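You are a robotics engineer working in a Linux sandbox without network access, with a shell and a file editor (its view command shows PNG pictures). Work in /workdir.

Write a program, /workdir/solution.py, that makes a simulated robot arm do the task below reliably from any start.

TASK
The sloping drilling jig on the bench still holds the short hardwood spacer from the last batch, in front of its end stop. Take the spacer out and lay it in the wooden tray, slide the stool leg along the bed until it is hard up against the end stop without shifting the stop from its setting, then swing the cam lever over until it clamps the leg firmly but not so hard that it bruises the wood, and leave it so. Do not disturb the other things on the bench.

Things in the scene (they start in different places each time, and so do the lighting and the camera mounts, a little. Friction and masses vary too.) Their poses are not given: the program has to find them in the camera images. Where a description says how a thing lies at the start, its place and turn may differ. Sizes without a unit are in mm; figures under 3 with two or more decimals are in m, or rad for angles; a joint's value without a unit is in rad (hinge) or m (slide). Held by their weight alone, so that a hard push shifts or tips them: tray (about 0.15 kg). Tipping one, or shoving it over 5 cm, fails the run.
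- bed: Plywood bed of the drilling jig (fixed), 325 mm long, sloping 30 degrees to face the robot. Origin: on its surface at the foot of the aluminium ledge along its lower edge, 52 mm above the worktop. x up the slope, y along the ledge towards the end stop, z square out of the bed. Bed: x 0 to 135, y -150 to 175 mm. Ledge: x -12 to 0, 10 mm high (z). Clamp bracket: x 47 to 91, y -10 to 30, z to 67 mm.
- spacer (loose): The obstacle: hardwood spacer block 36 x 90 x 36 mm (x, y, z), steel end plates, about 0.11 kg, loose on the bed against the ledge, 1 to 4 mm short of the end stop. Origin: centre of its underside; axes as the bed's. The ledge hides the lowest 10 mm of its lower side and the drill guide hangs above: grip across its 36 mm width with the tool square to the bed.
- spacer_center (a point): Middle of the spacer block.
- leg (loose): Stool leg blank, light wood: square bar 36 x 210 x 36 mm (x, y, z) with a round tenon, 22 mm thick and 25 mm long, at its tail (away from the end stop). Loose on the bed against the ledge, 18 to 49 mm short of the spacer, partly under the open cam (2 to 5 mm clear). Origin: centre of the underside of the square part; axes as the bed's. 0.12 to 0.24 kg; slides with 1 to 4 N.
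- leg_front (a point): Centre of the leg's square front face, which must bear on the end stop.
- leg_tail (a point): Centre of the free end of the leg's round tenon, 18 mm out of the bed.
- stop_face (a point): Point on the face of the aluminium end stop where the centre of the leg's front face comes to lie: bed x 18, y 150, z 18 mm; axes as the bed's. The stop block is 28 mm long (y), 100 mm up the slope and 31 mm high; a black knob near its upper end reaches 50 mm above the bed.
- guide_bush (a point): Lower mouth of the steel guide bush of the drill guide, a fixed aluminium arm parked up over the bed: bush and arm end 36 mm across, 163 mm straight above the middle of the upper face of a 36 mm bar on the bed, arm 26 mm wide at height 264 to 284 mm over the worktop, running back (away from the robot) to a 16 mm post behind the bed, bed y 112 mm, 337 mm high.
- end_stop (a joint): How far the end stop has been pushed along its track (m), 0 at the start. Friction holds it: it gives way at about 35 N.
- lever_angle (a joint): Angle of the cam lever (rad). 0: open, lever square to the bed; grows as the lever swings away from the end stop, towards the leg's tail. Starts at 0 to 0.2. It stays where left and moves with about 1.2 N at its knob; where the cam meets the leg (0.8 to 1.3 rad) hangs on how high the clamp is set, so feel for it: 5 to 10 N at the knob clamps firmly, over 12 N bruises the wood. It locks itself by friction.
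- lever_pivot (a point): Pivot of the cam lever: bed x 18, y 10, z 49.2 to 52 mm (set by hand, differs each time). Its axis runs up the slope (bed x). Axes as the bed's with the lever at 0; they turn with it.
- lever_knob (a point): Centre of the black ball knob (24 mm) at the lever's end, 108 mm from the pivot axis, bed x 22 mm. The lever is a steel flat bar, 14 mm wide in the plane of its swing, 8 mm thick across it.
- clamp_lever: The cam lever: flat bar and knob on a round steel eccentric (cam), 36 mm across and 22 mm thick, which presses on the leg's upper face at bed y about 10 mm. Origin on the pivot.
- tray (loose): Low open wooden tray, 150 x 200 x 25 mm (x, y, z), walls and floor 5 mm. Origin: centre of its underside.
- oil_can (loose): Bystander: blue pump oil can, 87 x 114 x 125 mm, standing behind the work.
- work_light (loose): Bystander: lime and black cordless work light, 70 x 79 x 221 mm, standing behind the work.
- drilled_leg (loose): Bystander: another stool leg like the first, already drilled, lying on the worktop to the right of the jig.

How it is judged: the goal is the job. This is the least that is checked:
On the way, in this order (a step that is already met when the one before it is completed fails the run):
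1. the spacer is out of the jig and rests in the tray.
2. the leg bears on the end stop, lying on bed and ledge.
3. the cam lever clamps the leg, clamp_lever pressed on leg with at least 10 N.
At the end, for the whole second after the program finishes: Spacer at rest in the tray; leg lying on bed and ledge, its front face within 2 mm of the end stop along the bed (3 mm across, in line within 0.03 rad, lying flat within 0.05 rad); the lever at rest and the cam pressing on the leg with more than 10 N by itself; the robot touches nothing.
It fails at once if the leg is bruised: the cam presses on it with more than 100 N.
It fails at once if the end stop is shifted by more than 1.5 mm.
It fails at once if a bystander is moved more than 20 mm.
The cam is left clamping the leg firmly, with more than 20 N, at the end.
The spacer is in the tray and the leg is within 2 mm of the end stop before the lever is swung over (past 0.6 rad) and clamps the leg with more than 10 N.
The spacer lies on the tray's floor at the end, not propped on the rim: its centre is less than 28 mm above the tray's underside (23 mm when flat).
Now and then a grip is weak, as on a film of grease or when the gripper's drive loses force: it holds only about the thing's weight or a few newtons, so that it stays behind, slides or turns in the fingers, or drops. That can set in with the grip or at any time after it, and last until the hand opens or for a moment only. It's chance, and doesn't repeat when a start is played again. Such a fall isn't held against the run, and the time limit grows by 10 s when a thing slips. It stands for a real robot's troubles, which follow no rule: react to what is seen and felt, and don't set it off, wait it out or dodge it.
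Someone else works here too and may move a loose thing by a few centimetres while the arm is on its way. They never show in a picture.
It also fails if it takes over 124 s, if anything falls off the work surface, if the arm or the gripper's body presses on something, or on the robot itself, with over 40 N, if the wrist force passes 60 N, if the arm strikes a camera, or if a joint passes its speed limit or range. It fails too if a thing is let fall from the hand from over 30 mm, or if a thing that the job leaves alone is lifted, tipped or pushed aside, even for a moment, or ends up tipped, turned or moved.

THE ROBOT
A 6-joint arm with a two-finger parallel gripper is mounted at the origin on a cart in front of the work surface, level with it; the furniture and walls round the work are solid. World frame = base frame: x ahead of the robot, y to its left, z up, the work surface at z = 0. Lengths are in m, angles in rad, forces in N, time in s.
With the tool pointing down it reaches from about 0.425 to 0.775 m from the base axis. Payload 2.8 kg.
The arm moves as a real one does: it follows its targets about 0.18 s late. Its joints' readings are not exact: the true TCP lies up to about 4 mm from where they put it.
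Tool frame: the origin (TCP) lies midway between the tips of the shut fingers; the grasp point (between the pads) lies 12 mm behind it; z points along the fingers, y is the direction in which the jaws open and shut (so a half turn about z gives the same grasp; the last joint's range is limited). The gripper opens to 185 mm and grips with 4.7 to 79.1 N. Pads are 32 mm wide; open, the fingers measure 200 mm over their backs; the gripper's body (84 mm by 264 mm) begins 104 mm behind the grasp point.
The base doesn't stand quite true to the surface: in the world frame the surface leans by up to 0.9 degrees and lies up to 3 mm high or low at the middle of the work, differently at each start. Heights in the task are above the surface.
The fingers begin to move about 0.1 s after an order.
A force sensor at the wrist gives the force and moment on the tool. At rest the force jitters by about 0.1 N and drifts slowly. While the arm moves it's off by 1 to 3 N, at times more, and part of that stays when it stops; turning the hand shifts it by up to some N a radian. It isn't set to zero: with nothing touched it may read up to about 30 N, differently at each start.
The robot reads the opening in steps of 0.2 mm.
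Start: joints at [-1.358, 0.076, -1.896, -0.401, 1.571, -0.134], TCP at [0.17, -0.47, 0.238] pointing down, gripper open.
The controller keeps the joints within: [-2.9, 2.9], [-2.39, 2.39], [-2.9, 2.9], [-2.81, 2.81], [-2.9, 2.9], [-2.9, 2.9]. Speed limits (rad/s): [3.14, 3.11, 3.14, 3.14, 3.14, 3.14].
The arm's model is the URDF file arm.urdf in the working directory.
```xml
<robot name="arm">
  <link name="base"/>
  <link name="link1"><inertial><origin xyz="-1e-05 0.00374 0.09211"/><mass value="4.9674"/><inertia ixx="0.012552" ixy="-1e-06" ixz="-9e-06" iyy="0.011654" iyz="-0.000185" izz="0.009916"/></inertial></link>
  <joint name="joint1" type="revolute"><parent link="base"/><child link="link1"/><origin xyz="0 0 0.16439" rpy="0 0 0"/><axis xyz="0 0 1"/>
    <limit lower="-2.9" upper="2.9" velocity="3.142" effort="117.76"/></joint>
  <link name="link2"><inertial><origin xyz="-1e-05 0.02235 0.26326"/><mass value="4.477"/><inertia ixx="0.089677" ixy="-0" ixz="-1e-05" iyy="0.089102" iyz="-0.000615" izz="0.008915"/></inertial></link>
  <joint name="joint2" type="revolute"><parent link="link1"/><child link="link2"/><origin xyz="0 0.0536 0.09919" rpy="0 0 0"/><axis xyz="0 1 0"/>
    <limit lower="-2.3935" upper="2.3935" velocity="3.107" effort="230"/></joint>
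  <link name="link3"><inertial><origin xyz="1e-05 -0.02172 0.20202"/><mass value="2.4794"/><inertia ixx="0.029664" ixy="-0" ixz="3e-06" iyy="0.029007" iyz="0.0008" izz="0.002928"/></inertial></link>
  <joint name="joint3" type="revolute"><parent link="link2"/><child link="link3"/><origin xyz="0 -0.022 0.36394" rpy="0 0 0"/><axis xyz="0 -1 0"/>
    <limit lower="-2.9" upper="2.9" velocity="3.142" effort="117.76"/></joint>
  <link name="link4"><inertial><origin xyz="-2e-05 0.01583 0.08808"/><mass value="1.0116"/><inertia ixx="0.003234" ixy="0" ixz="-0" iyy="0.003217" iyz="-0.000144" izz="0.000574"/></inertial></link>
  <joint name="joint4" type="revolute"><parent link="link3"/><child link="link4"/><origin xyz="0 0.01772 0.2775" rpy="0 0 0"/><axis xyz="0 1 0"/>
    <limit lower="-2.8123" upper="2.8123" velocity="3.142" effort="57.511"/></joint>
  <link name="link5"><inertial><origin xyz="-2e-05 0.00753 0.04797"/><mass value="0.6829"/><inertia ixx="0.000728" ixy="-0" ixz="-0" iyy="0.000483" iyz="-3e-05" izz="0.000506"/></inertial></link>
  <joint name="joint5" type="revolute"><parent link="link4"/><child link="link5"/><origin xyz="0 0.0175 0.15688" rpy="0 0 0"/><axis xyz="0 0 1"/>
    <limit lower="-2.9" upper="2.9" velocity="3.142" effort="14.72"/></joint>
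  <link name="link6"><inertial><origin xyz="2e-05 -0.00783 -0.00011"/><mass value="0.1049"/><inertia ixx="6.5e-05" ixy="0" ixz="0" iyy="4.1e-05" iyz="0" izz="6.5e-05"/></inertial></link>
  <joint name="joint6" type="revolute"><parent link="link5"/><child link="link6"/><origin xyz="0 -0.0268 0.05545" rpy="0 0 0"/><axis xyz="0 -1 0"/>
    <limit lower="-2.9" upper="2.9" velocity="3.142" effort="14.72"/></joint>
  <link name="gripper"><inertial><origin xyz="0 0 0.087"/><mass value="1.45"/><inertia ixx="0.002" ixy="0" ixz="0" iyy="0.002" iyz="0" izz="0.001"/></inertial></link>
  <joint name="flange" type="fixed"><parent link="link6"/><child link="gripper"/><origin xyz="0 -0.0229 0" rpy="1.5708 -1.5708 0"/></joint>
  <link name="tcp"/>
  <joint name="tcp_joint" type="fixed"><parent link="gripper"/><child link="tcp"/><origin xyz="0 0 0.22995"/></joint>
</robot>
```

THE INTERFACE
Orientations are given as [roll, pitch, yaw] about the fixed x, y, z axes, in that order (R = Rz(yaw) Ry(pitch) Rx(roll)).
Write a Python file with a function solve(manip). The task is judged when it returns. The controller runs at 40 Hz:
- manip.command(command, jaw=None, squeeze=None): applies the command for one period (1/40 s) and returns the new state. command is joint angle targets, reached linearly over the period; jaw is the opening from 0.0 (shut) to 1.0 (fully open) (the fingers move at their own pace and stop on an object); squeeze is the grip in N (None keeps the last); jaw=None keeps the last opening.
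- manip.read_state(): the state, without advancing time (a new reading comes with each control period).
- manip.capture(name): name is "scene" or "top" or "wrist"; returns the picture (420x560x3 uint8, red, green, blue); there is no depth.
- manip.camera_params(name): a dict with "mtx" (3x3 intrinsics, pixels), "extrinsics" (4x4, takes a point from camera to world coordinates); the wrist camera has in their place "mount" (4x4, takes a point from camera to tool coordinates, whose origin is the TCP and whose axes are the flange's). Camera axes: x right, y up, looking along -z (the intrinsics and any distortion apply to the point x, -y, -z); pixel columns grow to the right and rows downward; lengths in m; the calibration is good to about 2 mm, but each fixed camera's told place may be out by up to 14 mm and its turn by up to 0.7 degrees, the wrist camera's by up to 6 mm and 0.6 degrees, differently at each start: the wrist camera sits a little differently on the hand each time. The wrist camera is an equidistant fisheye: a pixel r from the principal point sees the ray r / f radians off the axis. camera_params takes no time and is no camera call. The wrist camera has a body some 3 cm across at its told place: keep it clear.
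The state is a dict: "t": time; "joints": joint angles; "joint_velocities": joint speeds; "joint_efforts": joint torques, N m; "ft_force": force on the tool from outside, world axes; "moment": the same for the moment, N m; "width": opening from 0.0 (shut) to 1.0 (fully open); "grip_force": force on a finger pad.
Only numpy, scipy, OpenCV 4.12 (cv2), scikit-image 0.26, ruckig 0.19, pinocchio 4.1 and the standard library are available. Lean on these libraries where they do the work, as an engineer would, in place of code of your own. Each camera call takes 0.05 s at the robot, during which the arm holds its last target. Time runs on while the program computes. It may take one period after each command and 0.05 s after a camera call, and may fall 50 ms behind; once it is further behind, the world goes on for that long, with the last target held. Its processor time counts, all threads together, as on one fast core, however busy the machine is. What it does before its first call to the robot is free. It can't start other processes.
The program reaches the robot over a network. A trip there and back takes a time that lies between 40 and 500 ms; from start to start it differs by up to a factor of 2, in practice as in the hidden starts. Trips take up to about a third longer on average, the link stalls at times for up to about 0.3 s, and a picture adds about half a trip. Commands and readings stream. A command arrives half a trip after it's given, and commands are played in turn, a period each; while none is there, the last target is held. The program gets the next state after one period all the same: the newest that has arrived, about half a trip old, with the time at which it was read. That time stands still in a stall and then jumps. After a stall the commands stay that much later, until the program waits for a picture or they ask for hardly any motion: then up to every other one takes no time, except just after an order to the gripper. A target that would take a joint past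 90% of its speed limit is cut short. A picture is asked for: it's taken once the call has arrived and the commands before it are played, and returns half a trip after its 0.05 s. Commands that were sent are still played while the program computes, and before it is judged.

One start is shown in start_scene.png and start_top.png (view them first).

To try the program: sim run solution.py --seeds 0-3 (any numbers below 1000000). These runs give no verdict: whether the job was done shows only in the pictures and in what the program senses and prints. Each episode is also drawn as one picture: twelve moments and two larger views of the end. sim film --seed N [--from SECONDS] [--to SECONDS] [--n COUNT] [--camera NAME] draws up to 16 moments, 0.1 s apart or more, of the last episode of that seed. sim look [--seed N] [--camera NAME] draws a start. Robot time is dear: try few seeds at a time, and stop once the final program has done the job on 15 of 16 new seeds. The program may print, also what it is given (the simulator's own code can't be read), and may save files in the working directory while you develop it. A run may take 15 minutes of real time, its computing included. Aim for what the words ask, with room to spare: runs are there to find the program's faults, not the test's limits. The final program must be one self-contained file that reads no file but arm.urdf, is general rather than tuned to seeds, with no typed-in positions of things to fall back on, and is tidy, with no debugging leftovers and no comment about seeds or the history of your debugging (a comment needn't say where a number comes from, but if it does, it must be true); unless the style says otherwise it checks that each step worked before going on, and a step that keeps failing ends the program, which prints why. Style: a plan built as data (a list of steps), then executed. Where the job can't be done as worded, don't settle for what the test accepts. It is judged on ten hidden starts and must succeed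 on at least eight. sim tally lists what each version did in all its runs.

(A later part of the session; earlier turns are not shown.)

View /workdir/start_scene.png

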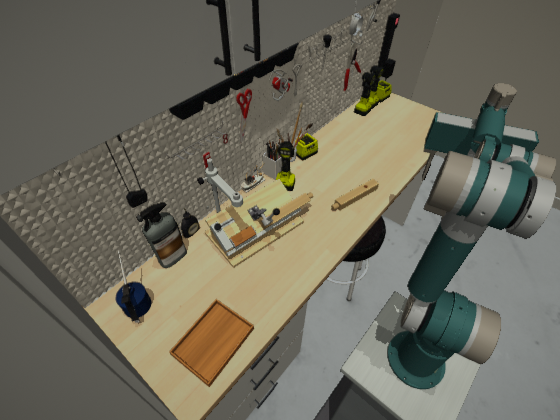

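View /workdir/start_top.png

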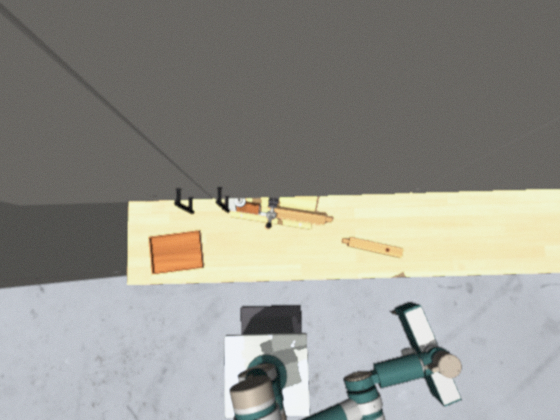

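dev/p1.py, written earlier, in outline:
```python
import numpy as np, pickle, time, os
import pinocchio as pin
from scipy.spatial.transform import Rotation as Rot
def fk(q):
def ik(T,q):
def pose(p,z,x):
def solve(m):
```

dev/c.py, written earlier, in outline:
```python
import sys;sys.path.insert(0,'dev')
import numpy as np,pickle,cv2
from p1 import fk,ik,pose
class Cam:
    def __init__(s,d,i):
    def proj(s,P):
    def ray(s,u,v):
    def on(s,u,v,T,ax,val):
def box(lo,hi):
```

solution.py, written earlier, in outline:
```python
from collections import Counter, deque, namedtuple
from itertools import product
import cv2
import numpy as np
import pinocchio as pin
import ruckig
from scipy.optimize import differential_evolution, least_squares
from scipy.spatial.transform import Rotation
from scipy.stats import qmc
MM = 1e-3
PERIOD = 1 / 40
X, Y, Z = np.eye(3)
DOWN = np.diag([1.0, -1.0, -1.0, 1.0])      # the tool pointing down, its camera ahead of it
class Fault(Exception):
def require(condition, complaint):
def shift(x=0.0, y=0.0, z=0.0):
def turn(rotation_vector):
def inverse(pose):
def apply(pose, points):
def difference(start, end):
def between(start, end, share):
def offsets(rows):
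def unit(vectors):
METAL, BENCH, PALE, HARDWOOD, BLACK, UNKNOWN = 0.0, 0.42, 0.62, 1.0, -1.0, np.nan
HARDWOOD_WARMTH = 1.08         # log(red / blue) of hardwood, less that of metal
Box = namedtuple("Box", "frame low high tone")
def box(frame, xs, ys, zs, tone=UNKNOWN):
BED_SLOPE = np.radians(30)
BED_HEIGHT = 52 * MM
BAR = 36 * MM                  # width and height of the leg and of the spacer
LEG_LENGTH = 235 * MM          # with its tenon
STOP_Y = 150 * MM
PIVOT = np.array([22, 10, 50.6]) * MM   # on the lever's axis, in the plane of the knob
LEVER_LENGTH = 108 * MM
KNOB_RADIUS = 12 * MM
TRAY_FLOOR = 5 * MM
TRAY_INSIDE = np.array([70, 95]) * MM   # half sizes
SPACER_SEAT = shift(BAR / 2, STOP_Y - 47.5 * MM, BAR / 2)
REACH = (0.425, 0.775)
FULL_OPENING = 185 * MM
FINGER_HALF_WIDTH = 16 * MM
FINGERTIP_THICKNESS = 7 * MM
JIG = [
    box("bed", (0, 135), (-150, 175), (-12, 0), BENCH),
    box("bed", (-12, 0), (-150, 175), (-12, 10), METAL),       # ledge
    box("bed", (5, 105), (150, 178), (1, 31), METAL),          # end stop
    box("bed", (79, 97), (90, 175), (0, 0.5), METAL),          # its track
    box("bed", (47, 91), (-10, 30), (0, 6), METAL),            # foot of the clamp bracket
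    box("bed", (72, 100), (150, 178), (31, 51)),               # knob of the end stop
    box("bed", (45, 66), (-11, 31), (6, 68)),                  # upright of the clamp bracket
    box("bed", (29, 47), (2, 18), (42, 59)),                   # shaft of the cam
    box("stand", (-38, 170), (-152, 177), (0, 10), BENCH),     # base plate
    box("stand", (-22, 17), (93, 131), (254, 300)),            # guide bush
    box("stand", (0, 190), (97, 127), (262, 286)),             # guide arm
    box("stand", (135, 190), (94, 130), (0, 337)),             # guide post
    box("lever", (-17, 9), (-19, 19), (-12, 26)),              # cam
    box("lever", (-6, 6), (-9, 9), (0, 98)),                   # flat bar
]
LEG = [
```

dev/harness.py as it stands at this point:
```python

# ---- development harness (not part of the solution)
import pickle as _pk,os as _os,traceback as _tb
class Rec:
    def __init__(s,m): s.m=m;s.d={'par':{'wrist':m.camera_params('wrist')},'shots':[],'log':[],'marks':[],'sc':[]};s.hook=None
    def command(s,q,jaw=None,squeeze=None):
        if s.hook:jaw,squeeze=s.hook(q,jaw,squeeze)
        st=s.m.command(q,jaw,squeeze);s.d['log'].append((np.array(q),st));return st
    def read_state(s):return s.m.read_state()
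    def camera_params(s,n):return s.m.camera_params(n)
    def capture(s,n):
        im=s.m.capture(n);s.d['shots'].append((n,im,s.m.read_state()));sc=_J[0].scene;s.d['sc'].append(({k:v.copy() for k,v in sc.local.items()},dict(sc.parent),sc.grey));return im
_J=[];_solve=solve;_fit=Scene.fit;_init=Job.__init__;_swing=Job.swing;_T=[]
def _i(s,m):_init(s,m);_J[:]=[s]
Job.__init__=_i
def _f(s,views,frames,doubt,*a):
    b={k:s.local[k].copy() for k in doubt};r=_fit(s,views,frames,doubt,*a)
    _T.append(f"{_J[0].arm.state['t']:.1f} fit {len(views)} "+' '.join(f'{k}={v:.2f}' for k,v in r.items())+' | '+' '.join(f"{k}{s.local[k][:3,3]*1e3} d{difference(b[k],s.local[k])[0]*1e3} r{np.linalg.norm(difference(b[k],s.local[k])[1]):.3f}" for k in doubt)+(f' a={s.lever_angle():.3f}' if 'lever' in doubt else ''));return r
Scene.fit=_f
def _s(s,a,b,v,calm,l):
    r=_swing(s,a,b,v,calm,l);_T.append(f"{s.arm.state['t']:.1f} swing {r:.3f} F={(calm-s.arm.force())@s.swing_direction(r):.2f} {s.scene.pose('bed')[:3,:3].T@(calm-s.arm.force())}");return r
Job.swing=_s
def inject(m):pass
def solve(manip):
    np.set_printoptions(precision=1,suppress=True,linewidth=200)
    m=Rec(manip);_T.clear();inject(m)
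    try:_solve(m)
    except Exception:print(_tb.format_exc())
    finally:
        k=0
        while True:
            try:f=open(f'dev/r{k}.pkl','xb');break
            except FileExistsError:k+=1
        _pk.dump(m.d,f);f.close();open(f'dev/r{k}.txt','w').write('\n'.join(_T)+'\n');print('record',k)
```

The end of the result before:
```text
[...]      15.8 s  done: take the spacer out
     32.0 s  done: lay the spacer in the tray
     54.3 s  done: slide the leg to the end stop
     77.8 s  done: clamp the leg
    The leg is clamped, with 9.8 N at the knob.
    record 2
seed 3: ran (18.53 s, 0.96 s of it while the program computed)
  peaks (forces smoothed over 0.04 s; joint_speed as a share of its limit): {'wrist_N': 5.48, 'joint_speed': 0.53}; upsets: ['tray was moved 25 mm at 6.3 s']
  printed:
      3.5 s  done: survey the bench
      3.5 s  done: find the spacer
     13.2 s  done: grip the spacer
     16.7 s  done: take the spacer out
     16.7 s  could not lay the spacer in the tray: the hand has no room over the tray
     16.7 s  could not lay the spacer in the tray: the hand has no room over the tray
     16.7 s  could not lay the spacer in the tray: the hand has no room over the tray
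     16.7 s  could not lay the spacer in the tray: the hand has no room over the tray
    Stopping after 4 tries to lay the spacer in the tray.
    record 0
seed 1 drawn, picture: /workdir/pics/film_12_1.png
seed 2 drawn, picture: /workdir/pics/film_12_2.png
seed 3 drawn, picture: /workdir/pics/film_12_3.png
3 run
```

```bash
cd /workdir; cat dev/r0.txt dev/r1.txt dev/r2.txt; cat > dev/rp.py <<'E'
import sys;sys.path[:0]=['dev','.']
import pickle,time,viz,solution as S
from solution import *
from p1 import fk
np.set_printoptions(precision=2,suppress=True,linewidth=170)
def load(k,i):
    d=pickle.load(open(f'dev/r{k}.pkl','rb'));P=d['par']['wrist'];n,im,st=d['shots'][i]
    class M:
        def camera_params(s,n):return P
        def read_state(s):return st
    j=Job(M());l,p,g=d['sc'][i];j.scene.local,j.scene.parent,j.scene.grey=l,p,g
    return d,j,View(im,P['mtx'],fk(st['joints']),st['width']*.185),im
E
python - <<'E'
import sys;sys.path[:0]=['dev','.']
from rp import *
d,j,v,im=load(0,-1);sc=j.scene;bed=sc.pose('bed')
j.arm.target=j.arm.joints_for(shift(*-.045*bed[:3,0]+.015*Z)@v.tool,j.arm.target);print(j.arm.target,sc.pose('tray'))
for y,yaw in product((-.04,.04),np.linspace(0,2*np.pi,16,endpoint=False)):
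    sp=shift(0,y,.023)@turn(yaw*Z);p=sc.pose('tray')@sp@inverse(sc.local['spacer']);poses=[j.arm.aim,shift(z=.045)@p,p]
    path=[between(a,b,u) for a,b in zip(poses,poses[1:]) for u in (.33,.67,1)]
    print(y,round(yaw,2),p[:3,2],round(tray_margin(sp)*1e3),j.arm.reaches(path),j.arm.joints_for(poses[1],j.arm.target),[round(sc.distance(apply(q,BODY_SKIN))*1e3) for q in path])
d,j,v,im=load(2,-1);B=inverse(j.scene.pose('bed'))
for c,s in d['log'][::6]:
    if 56<s['t']<76:print(round(s['t'],2),(B@fk(s['joints']))[:3,3]*1e3,B[:3,:3]@s['ft_force'])
E
```

```text
3.5 fit 1 left=0.54 right=0.88 | camera[  81.3   17.8 -209.4] d[ 0.8 -0.4  0.7] r0.004
3.5 fit 1 bed=0.85 spacer=0.84 lever=0.97 | stand[482.9  26.6  -1.9] d[ 1.9 -0.3 -1.9] r0.004 spacer[ 18.  101.4  18. ] d[ 0.  -1.1  0. ] r0.000 lever[22.  10.  50.7] d[ 0.  -0.   0.1] r0.003 a=0.211
3.5 fit 1 tray=0.52 | tray[-44.2 385.3   0.1] d[-7.4 10.9  0.1] r0.066
3.5 fit 1 leg=0.56 | leg[18.4 32.6 18. ] d[0.4 0.9 0. ] r0.005
3.5 fit 1 spacer=0.90 | spacer[ 18.1 101.3  18. ] d[ 0.1 -1.3  0. ] r0.000
9.1 fit 2 bed=0.85 spacer=0.71 lever=0.91 left=0.65 right=0.81 | stand[484.8  24.4  -2.8] d[ 1.9 -2.2 -0.9] r0.003 spacer[ 17.7 102.4  18. ] d[-0.3  1.   0. ] r0.000 camera[  81.1   18.1 -208.4] d[-0.3  0.3  1. ] r0.006 lever[22.   9.9 51.3] d[ 0.  -0.1  0.6] r0.014 a=0.197
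9.1 fit 1 bed=0.83 spacer=0.78 | stand[485.2  23.5  -3.2] d[ 0.4 -0.8 -0.3] r0.001 spacer[ 17.6 103.1  18. ] d[-0.2  0.7  0. ] r0.000
15.8 fit 1 spacer=0.75 | spacer[-8.2 -0.   1.9] d[-0.2 -0.   0.4] r0.004
3.2 fit 1 left=0.88 right=0.88 | camera[  83.6   21.8 -208. ] d[3.1 3.6 2.2] r0.004
3.2 fit 1 bed=0.92 spacer=0.97 lever=0.77 | stand[611.5  32.2  -3.9] d[ 0.4  0.5 -3.9] r0.011 spacer[ 18.  103.3  18. ] d[0.  0.8 0. ] r0.000 lever[22.  10.  50.4] d[ 0.   0.  -0.2] r0.009 a=0.107
3.2 fit 1 tray=0.88 | tray[-108.4  372.6   -1. ] d[-13.8  -4.9  -1. ] r0.002
3.2 fit 1 leg=0.84 | leg[18.  22.8 18. ] d[-0.  -3.1  0. ] r0.002
3.2 fit 1 spacer=0.89 | spacer[ 18.1 103.3  18. ] d[0.1 0.8 0. ] r0.000
7.9 fit 2 bed=0.88 spacer=0.84 lever=0.75 left=0.82 right=0.86 | stand[611.8  31.4  -3.8] d[ 0.3 -0.8  0. ] r0.001 spacer[ 18.2 103.8  18. ] d[0.1 0.4 0. ] r0.000 camera[  83.4   21.7 -208.4] d[-0.2 -0.2 -0.4] r0.002 lever[22.  10.  50.4] d[ 0. -0.  0.] r0.005 a=0.102
7.9 fit 1 bed=0.88 spacer=0.83 | stand[611.9  30.7  -3.8] d[ 0.  -0.7  0. ] r0.000 spacer[ 18.2 104.5  18. ] d[-0.   0.7  0. ] r0.000
13.5 fit 1 spacer=0.81 | spacer[-8.  -0.   1.7] d[-0.  -0.   0.2] r0.018
17.4 fit 1 tray=0.83 | tray[-107.9  371.6   -0.9] d[7.9 1.9 0.1] r0.029
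17.4 fit 1 spacer=0.90 | spacer[-8.2 -0.   2.1] d[-0.2 -0.   0.5] r0.002
26.3 fit 1 spacer=0.94 tray=0.89 | spacer[  0.9 -39.2  23.7] d[ 0.2  0.1 -0. ] r0.009 tray[-107.9  371.4   -1.1] d[ 0.  -0.1 -0.2] r0.000
29.3 fit 1 leg=0.76 | leg[17.8 24.5 18. ] d[-0.2  0.   0. ] r0.001
29.3 fit 1 bed=0.89 lever=0.86 leg=0.73 | stand[611.7  31.9  -3.7] d[-0.1  1.2  0.1] r0.001 lever[22.  10.  50.5] d[ 0.   0.  -0.1] r0.018 leg[17.6 23.3 18. ] d[-0.1 -1.1  0. ] r0.001 a=0.103
32.2 fit 1 leg=0.76 | leg[18.3 23.7 18. ] d[ 0.3 -0.8  0. ] r0.001
47.0 fit 1 leg=0.80 | leg[ 17.6 150.1  18. ] d[-0.4 -0.1  0. ] r0.002
47.0 fit 1 bed=0.87 lever=0.92 leg=0.78 | stand[611.7  32.   -4.1] d[-0.   0.2 -0.4] r0.000 lever[22.  10.  50.5] d[ 0.   0.  -0.1] r0.032 leg[ 17.5 149.9  18. ] d[-0.  -0.1  0. ] r0.000 a=0.103
51.5 swing 0.720 F=0.71 [ 0.4 -1.1  0.1]
52.9 swing 0.690 F=-0.82 [-0.2  1.   0. ]
64.9 swing 1.256 F=4.78 [ 1.5 -2.6 -4.2]
65.9 swing 1.280 F=7.87 [ 2.9 -3.9 -7. ]
67.3 swing 1.220 F=-7.93 [-3.  4.  7.]
70.1 fit 1 leg=0.85 | leg[ 17.6 149.7  18. ] d[-0.4 -0.5  0. ] r0.002
70.1 fit 1 bed=0.87 lever=0.84 leg=0.76 | stand[611.7  32.   -4.1] d[-0.  -0.1  0. ] r0.000 lever[22.   9.6 50.7] d[ 0.  -0.4  0.1] r0.005 leg[ 17.5 149.8  18. ] d[-0.   0.1  0. ] r0.002 a=1.280
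3.4 fit 1 left=0.92 right=0.92 | camera[  85.2   17.5 -209.7] d[ 4.7 -0.7  0.5] r0.003
3.4 fit 1 bed=0.86 spacer=0.89 lever=0.81 | stand[522.1 -15.9  -2.4] d[ 0.4 -0.5 -2.4] r0.005 spacer[ 18.  102.9  18. ] d[0.  0.4 0. ] r0.000 lever[22.  10.  50.4] d[ 0.   0.  -0.2] r0.008 a=0.140
3.4 fit 1 tray=0.87 | tray[-91.7 364.4   0.1] d[  1.3 -10.7   0.1] r0.021
3.4 fit 1 leg=0.80 | leg[17.9 19.7 18. ] d[-0.1 -1.   0. ] r0.001
3.4 fit 1 spacer=0.88 | spacer[ 17.8 103.   18. ] d[-0.2 -2.   0. ] r0.000
8.9 fit 2 bed=0.86 spacer=0.81 lever=0.85 left=0.78 right=0.78 | stand[521.7 -16.2  -2.3] d[-0.3 -0.3  0.1] r0.001 spacer[ 17.8 103.5  18. ] d[-0.   0.5  0. ] r0.000 camera[  85.4   17.2 -210. ] d[ 0.2 -0.3 -0.3] r0.002 lever[22.  10.  50.4] d[ 0. -0.  0.] r0.004 a=0.136
8.9 fit 1 bed=0.84 spacer=0.72 | stand[521.6 -16.7  -2.3] d[-0.1 -0.5 -0. ] r0.000 spacer[ 17.9 104.   18. ] d[0.1 0.6 0. ] r0.000
14.9 fit 1 spacer=0.92 | spacer[-8.4 -0.   2.2] d[-0.4 -0.   0.7] r0.007
19.8 fit 1 tray=0.90 | tray[-74.3 358.    0.9] d[-12.2  -3.3   0.8] r0.003
19.8 fit 1 spacer=0.87 | spacer[-8.2 -0.   2.2] d[ 0.2  0.  -0.1] r0.005
21.9 fit 1 tray=0.82 | tray[-74.5 358.    1. ] d[ 0.2 12.   0.1] r0.023
21.9 fit 1 spacer=0.97 | spacer[-8.4 -0.   2.5] d[-0.1 -0.   0.3] r0.002
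32.0 fit 1 spacer=0.90 tray=0.92 | spacer[  1.4 -39.7  22.1] d[ 0.6  0.  -0. ] r0.016 tray[-74.3 357.9   0.9] d[ 0.2 -0.2 -0.2] r0.000
35.4 fit 1 leg=0.72 | leg[18.  20.1 18. ] d[ 0.  -0.8  0. ] r0.001
35.4 fit 1 bed=0.87 lever=0.91 leg=0.69 | stand[521.8 -15.4  -2.3] d[0.3 1.2 0. ] r0.001 lever[22.  10.  50.4] d[ 0.   0.  -0.2] r0.027 leg[17.9 18.9 18. ] d[-0.1 -1.2  0. ] r0.000 a=0.142
38.8 fit 1 leg=0.76 | leg[18.6 20.4 18. ] d[0.6 1.  0. ] r0.003
54.3 fit 1 leg=0.76 | leg[ 17.7 149.6  18. ] d[-0.3 -0.   0. ] r0.002
54.3 fit 1 bed=0.86 lever=0.89 leg=0.81 | stand[522.2 -15.4  -2.6] d[ 0.3  0.  -0.3] r0.001 lever[22.  10.  50.6] d[ 0. -0.  0.] r0.037 leg[ 17.6 149.7  18. ] d[-0.1  0.1  0. ] r0.001 a=0.140
59.0 swing 0.720 F=0.83 [ 0.3 -0.9 -0.3]
60.3 swing 0.690 F=-0.86 [-0.   1.   0.1]
69.5 swing 1.110 F=4.74 [-0.3 -1.6 -4.5]
70.6 swing 1.133 F=7.30 [-0.8 -1.7 -7.3]
71.6 swing 1.139 F=5.49 [-1.3 -1.7 -5.3]
73.3 swing 1.158 F=9.82 [ 2.7 -2.5 -9.6]
74.8 swing 1.098 F=-9.71 [-2.8  2.4  9.7]
77.8 fit 1 leg=0.90 | leg[ 17.7 149.6  18. ] d[-0.3 -1.7  0. ] r0.004
77.8 fit 1 bed=0.82 lever=0.88 leg=0.86 | stand[522.2 -15.5  -2.7] d[ 0.  -0.1 -0.1] r0.001 lever[22.   9.7 50.7] d[ 0.  -0.3  0.1] r0.003 leg[ 17.8 149.6  18. ] d[0.1 0.  0. ] r0.001 a=1.127
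[ 0.6   0.58 -2.51 -1.49  0.72  2.34] [[-0.06 -1.   -0.    0.43]
 [ 1.   -0.06  0.    0.41]
 [-0.   -0.    1.   -0.  ]
 [ 0.    0.    0.    1.  ]]
-0.04 0.0 [ 0.65  0.03 -0.76] 10 True [ 0.8   1.04 -2.11 -2.13  1.11  0.61] [66, 16, -33, -33, -33, -33]
-0.04 0.39 [ 0.58  0.28 -0.76] 7 False [ 0.68  1.12 -2.17 -2.4   1.42  0.17] [89, 49, 2, 2, 2, 2]
-0.04 0.79 [ 0.43  0.48 -0.76] 11 False [ 0.52  1.11 -2.2  -2.42  1.77 -0.25] [88, 72, 37, 36, 31, 24]
-0.04 1.18 [ 0.22  0.61 -0.77] 22 False [ 0.4   1.01 -2.2  -2.16  2.07 -0.7 ] [88, 59, 25, 25, 24, 23]
-0.04 1.57 [-0.03  0.64 -0.77] 25 False None [11, 5, 16, 2, -3, -12]
-0.04 1.96 [-0.28  0.58 -0.77] 22 False None [21, 24, 16, 12, -2, -16]
-0.04 2.36 [-0.48  0.43 -0.77] 11 False None [26, 28, 16, 9, -2, -17]
-0.04 2.75 [-0.61  0.21 -0.77] 7 False None [16, 0, -9, -9, -10, -15]
-0.04 3.14 [-0.64 -0.04 -0.77] 10 False None [10, -20, -45, -45, -45, -45]
-0.04 3.53 [-0.58 -0.28 -0.77] 7 False None [8, -51, -93, -93, -93, -93]
-0.04 3.93 [-0.43 -0.48 -0.77] 11 False None [10, -76, -132, -132, -132, -132]
-0.04 4.32 [-0.21 -0.61 -0.76] 22 False [ 0.74  1.13 -0.48  0.6   1.26  2.76] [16, -83, -170, -170, -170, -170]
-0.04 4.71 [ 0.04 -0.64 -0.76] 25 True [ 0.82  0.94 -0.96  0.2   1.08  2.47] [24, -75, -172, -172, -172, -172]
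-0.04 5.11 [ 0.28 -0.58 -0.76] 22 True [ 0.87  0.8  -1.4  -0.3   0.94  2.1 ] [27, -69, -163, -163, -163, -163]
-0.04 5.5 [ 0.48 -0.43 -0.76] 11 True [ 0.89  0.78 -1.77 -0.94  0.87  1.64] [36, -43, -114, -114, -114, -114]
-0.04 5.89 [ 0.61 -0.21 -0.76] 7 True [ 0.88  0.89 -2.01 -1.62  0.92  1.11] [49, -3, -82, -82, -82, -82]
0.04 0.0 [ 0.65  0.03 -0.76] 10 True [ 0.93  1.02 -2.31 -2.26  1.05  0.73] [68, 19, -28, -28, -28, -28]
0.04 0.39 [ 0.58  0.28 -0.76] 7 False None [90, 52, 7, 7, 7, 7]
0.04 0.79 [ 0.43  0.48 -0.76] 11 False None [102, 83, 56, 56, 56, 50]
0.04 1.18 [ 0.22  0.61 -0.77] 22 False [ 0.46  1.09 -2.43 -2.49  2.03 -0.64] [96, 83, 55, 48, 41, 39]
0.04 1.57 [-0.03  0.64 -0.77] 25 False None [10, 1, 11, 11, 11, 11]
0.04 1.96 [-0.28  0.58 -0.77] 22 False None [20, 19, 10, 2, -3, -7]
0.04 2.36 [-0.48  0.43 -0.77] 11 False None [28, 31, 41, 36, 29, 23]
0.04 2.75 [-0.61  0.21 -0.77] 7 False None [18, 3, -5, -5, -5, -5]
0.04 3.14 [-0.64 -0.04 -0.77] 10 False None [12, -17, -40, -40, -40, -40]
0.04 3.53 [-0.58 -0.28 -0.77] 7 False None [9, -48, -88, -88, -88, -88]
0.04 3.93 [-0.43 -0.48 -0.77] 11 False None [12, -73, -127, -127, -127, -127]
0.04 4.32 [-0.21 -0.61 -0.76] 22 False None [18, -80, -165, -165, -165, -165]
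0.04 4.71 [ 0.04 -0.64 -0.76] 25 True [ 0.9   0.8  -1.23  0.11  1.12  2.54] [25, -72, -167, -167, -167, -167]
0.04 5.11 [ 0.28 -0.58 -0.76] 22 True [ 0.96  0.69 -1.58 -0.31  0.97  2.21] [29, -66, -158, -158, -158, -158]
0.04 5.5 [ 0.48 -0.43 -0.76] 11 True [ 1.    0.67 -1.94 -0.9   0.88  1.77] [37, -40, -110, -110, -110, -110]
0.04 5.89 [ 0.61 -0.21 -0.76] 7 True [ 0.99  0.8  -2.19 -1.63  0.89  1.26] [50, 0, -77, -77, -77, -77]
56.17 [ 23.7   23.8  156.35] [-10.37  -5.21 -18.71]
56.32 [ 23.32  23.8  156.1 ] [-10.32  -5.5  -18.65]
56.43 [ 22.89  23.76 155.87] [-10.33  -5.03 -18.82]
56.59 [ 22.49  23.76 155.62] [-10.39  -5.23 -18.41]
56.74 [ 22.31  23.74 155.51] [-10.41  -5.22 -18.57]
56.89 [ 22.22  23.73 155.45] [-10.22  -5.18 -18.76]
57.06 [ 22.14  23.74 155.43] [-10.17  -5.34 -18.62]
57.17 [ 21.77  23.55 155.3 ] [-10.32  -5.02 -18.69]
57.37 [ 21.9   16.58 155.15] [ -9.78  -5.17 -18.63]
57.48 [ 22.7   11.44 155.87] [-10.66  -3.59 -19.39]
57.64 [ 23.14   2.87 155.98] [-10.41  -3.9  -19.06]
57.76 [ 22.92  -2.97 155.35] [ -9.63  -4.26 -18.47]
57.95 [ 22.52 -12.23 154.16] [-10.89  -3.86 -18.93]
58.08 [ 23.75 -18.19 153.65] [-10.62  -4.01 -18.7 ]
58.23 [ 23.81 -25.65 150.76] [-10.67  -4.47 -18.59]
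58.4 [ 23.77 -32.65 147.56] [-10.38  -3.83 -18.34]
58.57 [ 23.91 -39.28 144.31] [-10.08  -3.97 -18.48]
58.71 [ 23.86 -44.05 141.54] [-10.18  -4.16 -18.5 ]
58.84 [ 23.9  -45.71 140.57] [-10.35  -4.45 -18.2 ]
59.02 [ 24.   -45.96 140.5 ] [-10.63  -4.39 -18.47]
59.15 [ 24.02 -45.98 140.48] [-10.79  -4.26 -18.44]
59.28 [ 24.01 -45.99 140.45] [-10.74  -4.27 -18.38]
59.47 [ 23.99 -46.02 140.41] [-10.69  -4.31 -18.4 ]
59.6 [ 24.   -46.04 140.42] [-10.71  -4.34 -18.42]
59.72 [ 24.01 -46.05 140.43] [-10.77  -4.73 -18.52]
59.92 [ 23.59 -44.48 141.33] [-10.32  -5.41 -18.61]
60.07 [ 23.54 -43.53 141.81] [-10.52  -5.21 -18.61]
60.19 [ 23.45 -43.17 141.94] [-10.56  -5.44 -18.7 ]
60.3 [ 23.44 -43.16 142.02] [-10.49  -5.42 -18.58]
60.52 [ 23.36 -43.15 142.04] [-10.57  -5.28 -18.59]
60.65 [ 23.35 -43.18 142.05] [-10.39  -5.14 -18.72]
60.82 [ 23.32 -43.18 142.04] [-10.42  -5.33 -18.58]
60.94 [ 23.33 -43.19 142.05] [-10.41  -5.37 -18.69]
61.1 [ 23.33 -43.19 142.05] [-10.5   -5.4  -18.62]
61.27 [ 23.33 -43.18 142.05] [-10.48  -5.32 -18.73]
61.35 [ 23.42 -43.5  141.97] [-10.5   -5.16 -18.75]
61.57 [ 23.8  -45.64 140.81] [-10.29  -5.31 -18.71]
61.73 [ 23.92 -46.6  140.09] [-10.95  -4.4  -18.13]
61.78 [ 24.03 -46.9  139.89] [-11.09  -4.47 -18.12]
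62.02 [ 24.37 -48.02 139.14] [-10.8   -4.57 -18.27]
62.16 [ 24.53 -48.62 138.73] [-10.8   -4.65 -18.22]
62.31 [ 24.72 -49.27 138.29] [-10.92  -4.54 -18.08]
62.46 [ 24.85 -49.92 137.8 ] [-10.85  -4.45 -18.17]
62.6 [ 25.   -50.54 137.36] [-10.93  -4.42 -17.96]
62.74 [ 25.13 -51.16 136.9 ] [-10.8   -4.57 -18.06]
62.85 [ 25.22 -51.64 136.55] [-10.9   -4.42 -18.2 ]
62.98 [ 25.32 -52.17 136.14] [-10.66  -4.27 -17.97]
63.2 [ 24.88 -53.12 135.29] [ -9.32  -4.83 -17.77]
63.37 [ 24.64 -53.81 134.63] [ -9.14  -4.83 -17.79]
63.51 [ 24.45 -54.4  134.05] [ -8.85  -4.98 -17.76]
63.67 [ 24.36 -55.03 133.43] [ -8.98  -5.02 -17.63]
63.83 [ 24.34 -55.67 132.85] [ -9.    -5.06 -17.57]
63.97 [ 24.3  -56.26 132.31] [ -9.17  -4.9  -17.49]
64.12 [ 24.3  -56.85 131.75] [ -9.17  -5.16 -17.66]
64.27 [ 24.32 -57.45 131.2 ] [ -9.03  -4.89 -17.71]
64.36 [ 24.32 -57.82 130.85] [ -9.41  -4.93 -17.51]
64.58 [ 24.34 -58.69 130.03] [ -9.3   -5.06 -17.46]
64.72 [ 24.35 -59.29 129.45] [ -9.25  -4.93 -17.72]
64.86 [ 24.35 -59.81 128.94] [ -9.13  -4.96 -17.5 ]
65.03 [ 24.37 -60.44 128.31] [ -9.34  -5.1  -17.52]
65.17 [ 24.37 -61.   127.78] [ -9.44  -5.16 -17.54]
65.32 [ 24.4  -61.56 127.19] [ -9.41  -4.95 -17.73]
65.45 [ 24.39 -62.07 126.65] [ -9.56  -5.31 -17.81]
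65.62 [ 24.41 -62.74 125.96] [ -9.9   -5.1  -17.66]
65.77 [ 24.42 -63.26 125.38] [ -9.3   -4.84 -17.62]
65.86 [ 24.44 -63.61 125.02] [ -9.57  -5.   -17.82]
66.08 [ 24.44 -64.41 124.14] [ -9.81  -5.03 -18.  ]
66.21 [ 24.46 -64.91 123.6 ] [ -9.74  -4.93 -17.9 ]
66.37 [ 24.47 -65.48 122.93] [ -9.91  -4.9  -17.93]
66.49 [ 24.49 -65.94 122.42] [-10.1   -4.97 -17.89]
66.63 [ 24.5  -66.44 121.83] [ -9.98  -4.63 -17.88]
66.82 [ 24.53 -67.09 121.06] [-10.11  -4.73 -17.82]
66.97 [ 24.52 -67.63 120.43] [-10.32  -5.02 -17.85]
67.12 [ 24.55 -68.19 119.76] [-10.13  -4.7  -17.8 ]
67.25 [ 24.57 -68.62 119.22] [-10.2   -4.61 -18.11]
67.39 [ 24.56 -69.1  118.61] [-10.43  -4.52 -18.02]
67.57 [ 24.59 -69.7  117.86] [-10.45  -4.67 -18.08]
67.72 [ 24.59 -70.23 117.17] [-10.32  -4.76 -18.07]
67.88 [ 24.58 -70.73 116.5 ] [-10.27  -4.42 -18.11]
67.92 [ 24.56 -70.86 116.31] [-10.3   -4.37 -18.05]
68.16 [ 24.58 -71.62 115.25] [-10.35  -4.6  -17.55]
68.24 [ 24.56 -71.9  114.88] [-10.28  -4.44 -17.29]
68.47 [ 24.54 -72.6  113.88] [-10.8   -4.37 -16.9 ]
68.6 [ 24.53 -73.03 113.28] [-10.68  -4.23 -16.5 ]
68.78 [ 24.53 -73.58 112.5 ] [-10.91  -3.95 -15.84]
68.89 [ 24.49 -73.93 111.95] [-10.59  -3.93 -15.1 ]
69.03 [ 24.47 -74.37 111.3 ] [-10.51  -4.   -14.77]
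69.2 [ 24.44 -74.88 110.53] [-10.54  -3.65 -14.27]
69.38 [ 24.36 -75.37 109.76] [-10.17  -3.67 -14.18]
69.5 [ 24.35 -75.49 109.57] [-10.01  -3.79 -13.87]
69.64 [ 24.35 -75.51 109.54] [-10.13  -3.74 -13.71]
69.79 [ 24.34 -75.51 109.52] [-10.1   -3.81 -13.63]
69.95 [ 24.33 -75.52 109.51] [ -9.97  -3.85 -13.55]
70.11 [ 24.35 -75.66 109.34] [-10.28  -3.51 -13.24]
70.22 [ 24.32 -75.93 108.91] [-10.01  -3.25 -13.47]
70.35 [ 24.25 -76.41 108.11] [ -9.45  -3.55 -12.49]
70.52 [ 24.24 -76.83 107.46] [ -9.67  -3.62 -11.14]
70.62 [ 24.24 -76.88 107.39] [ -9.66  -3.69 -11.02]
70.88 [ 24.26 -76.89 107.36] [ -9.78  -3.62 -10.91]
70.98 [ 24.25 -76.91 107.36] [ -9.84  -3.66 -10.81]
71.14 [ 24.26 -76.9  107.36] [ -9.87  -3.65 -10.87]
71.24 [ 24.23 -76.9  107.34] [ -9.77  -3.68 -10.66]
71.44 [ 24.22 -76.94 107.1 ] [ -9.22  -3.9  -13.21]
71.6 [ 24.28 -77.14 106.85] [ -9.75  -3.72 -13.33]
71.75 [ 24.35 -77.19 106.78] [-10.27  -3.47 -13.04]
71.92 [ 24.44 -77.21 106.79] [-11.11  -3.32 -13.43]
72.05 [ 24.48 -77.19 106.8 ] [-11.51  -3.36 -13.52]
72.22 [ 24.5  -77.33 106.55] [-11.59  -3.78 -12.16]
72.37 [ 24.5  -77.83 105.82] [-12.2   -2.89 -10.64]
72.47 [ 24.49 -78.12 105.32] [-12.65  -3.08  -9.6 ]
72.67 [ 24.5  -78.32 105.03] [-13.15  -2.93  -8.87]
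72.83 [ 24.51 -78.33 105.01] [-13.3   -2.99  -8.94]
72.89 [ 24.51 -78.33 105.02] [-13.2   -2.76  -8.91]
73.08 [ 24.5  -78.33 105.01] [-13.23  -2.88  -9.  ]
73.28 [ 24.5  -78.33 105.01] [-13.29  -2.94  -8.84]
73.41 [ 24.51 -78.33 105.01] [-13.16  -2.93  -8.82]
73.53 [ 24.51 -78.33 105.02] [-13.34  -2.83  -8.83]
73.69 [ 24.49 -78.32 105.01] [-13.43  -2.88  -8.88]
73.88 [ 24.51 -78.33 105.01] [-13.24  -2.83  -8.86]
74.02 [ 24.61 -78.13 105.73] [-11.89  -1.54 -14.56]
74.17 [ 24.8  -77.48 108.12] [ -9.93  -4.6  -18.28]
74.33 [ 25.27 -76.28 110.07] [-10.4   -5.08 -18.57]
74.47 [ 25.27 -75.51 110.53] [-10.36  -5.37 -18.46]
74.56 [ 25.25 -75.19 110.64] [-10.42  -5.33 -18.68]
74.76 [ 25.25 -74.93 110.75] [-10.41  -5.2  -18.66]
74.88 [ 25.25 -74.9  110.77] [-10.34  -5.13 -18.72]
75.07 [ 25.25 -74.89 110.79] [-10.3   -5.3  -18.68]
75.2 [ 25.24 -74.92 110.79] [-10.31  -5.19 -18.65]
75.36 [ 24.23 -74.74 111.11] [-10.27  -5.03 -18.7 ]
75.51 [ 25.79 -74.45 117.45] [-11.05  -5.62 -19.5 ]
75.58 [ 30.41 -74.5  124.69] [-10.92  -4.96 -18.12]
75.72 [ 40.52 -74.7  140.03] [-10.24  -5.16 -18.75]
75.95 [ 48.51 -74.77 153.1 ] [-10.19  -5.7  -18.17]
```

```bash
cd /workdir; python - <<'E'
import sys;sys.path[:0]=['dev','.']
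from rp import *
d,j,v,im=load(0,0);_,j,_,_=load(0,1)
cv2.imwrite('dev/a.png',viz.overlay(S,j.scene,v,im,z=3,reach=8))
import c,p1
d=pickle.load(open('dev/s0.pkl','rb'));O=[]
for i in (4,6):
    a=c.Cam(d,i);p1.fk(a.st['joints']);J=[p1.D.oMi[k].homogeneous for k in range(7)]
    E=[apply(a.tool,e/1e3)*1e3 for e in c.box([-25,-25,-350],[25,25,-230])]+[apply(J[3],e/1e3)*1e3 for e in c.box([-35,-60,80],[35,10,277])]
    O.append(c.draw(a,np.eye(4),E,(300,70,560,290),4))
cv2.imwrite('dev/b.png',np.hstack(O))
for k in (1,2):
    d=pickle.load(open(f'dev/r{k}.pkl','rb'));Q=np.array([c for c,s in d['log']]);print(Q.min(0),Q.max(0),Q[Q[:,3].argmin()])
E
```

View /workdir/dev/a.png

View /workdir/dev/b.png

```text
[-1.358  -0.5058 -2.5508 -2.2252  0.7278 -2.1631] [ 0.8039  1.1243 -1.8965 -0.3668  1.8738  2.2793] [ 0.7611  1.123  -2.2016 -2.2252  1.0651  0.7592]
[-1.358  -0.5058 -2.617  -2.4401  0.701  -2.0935] [ 0.6441  1.219  -1.8965 -0.3668  1.7937  2.6775] [ 0.5642  1.2175 -2.1659 -2.4401  1.2717  0.3913]
```

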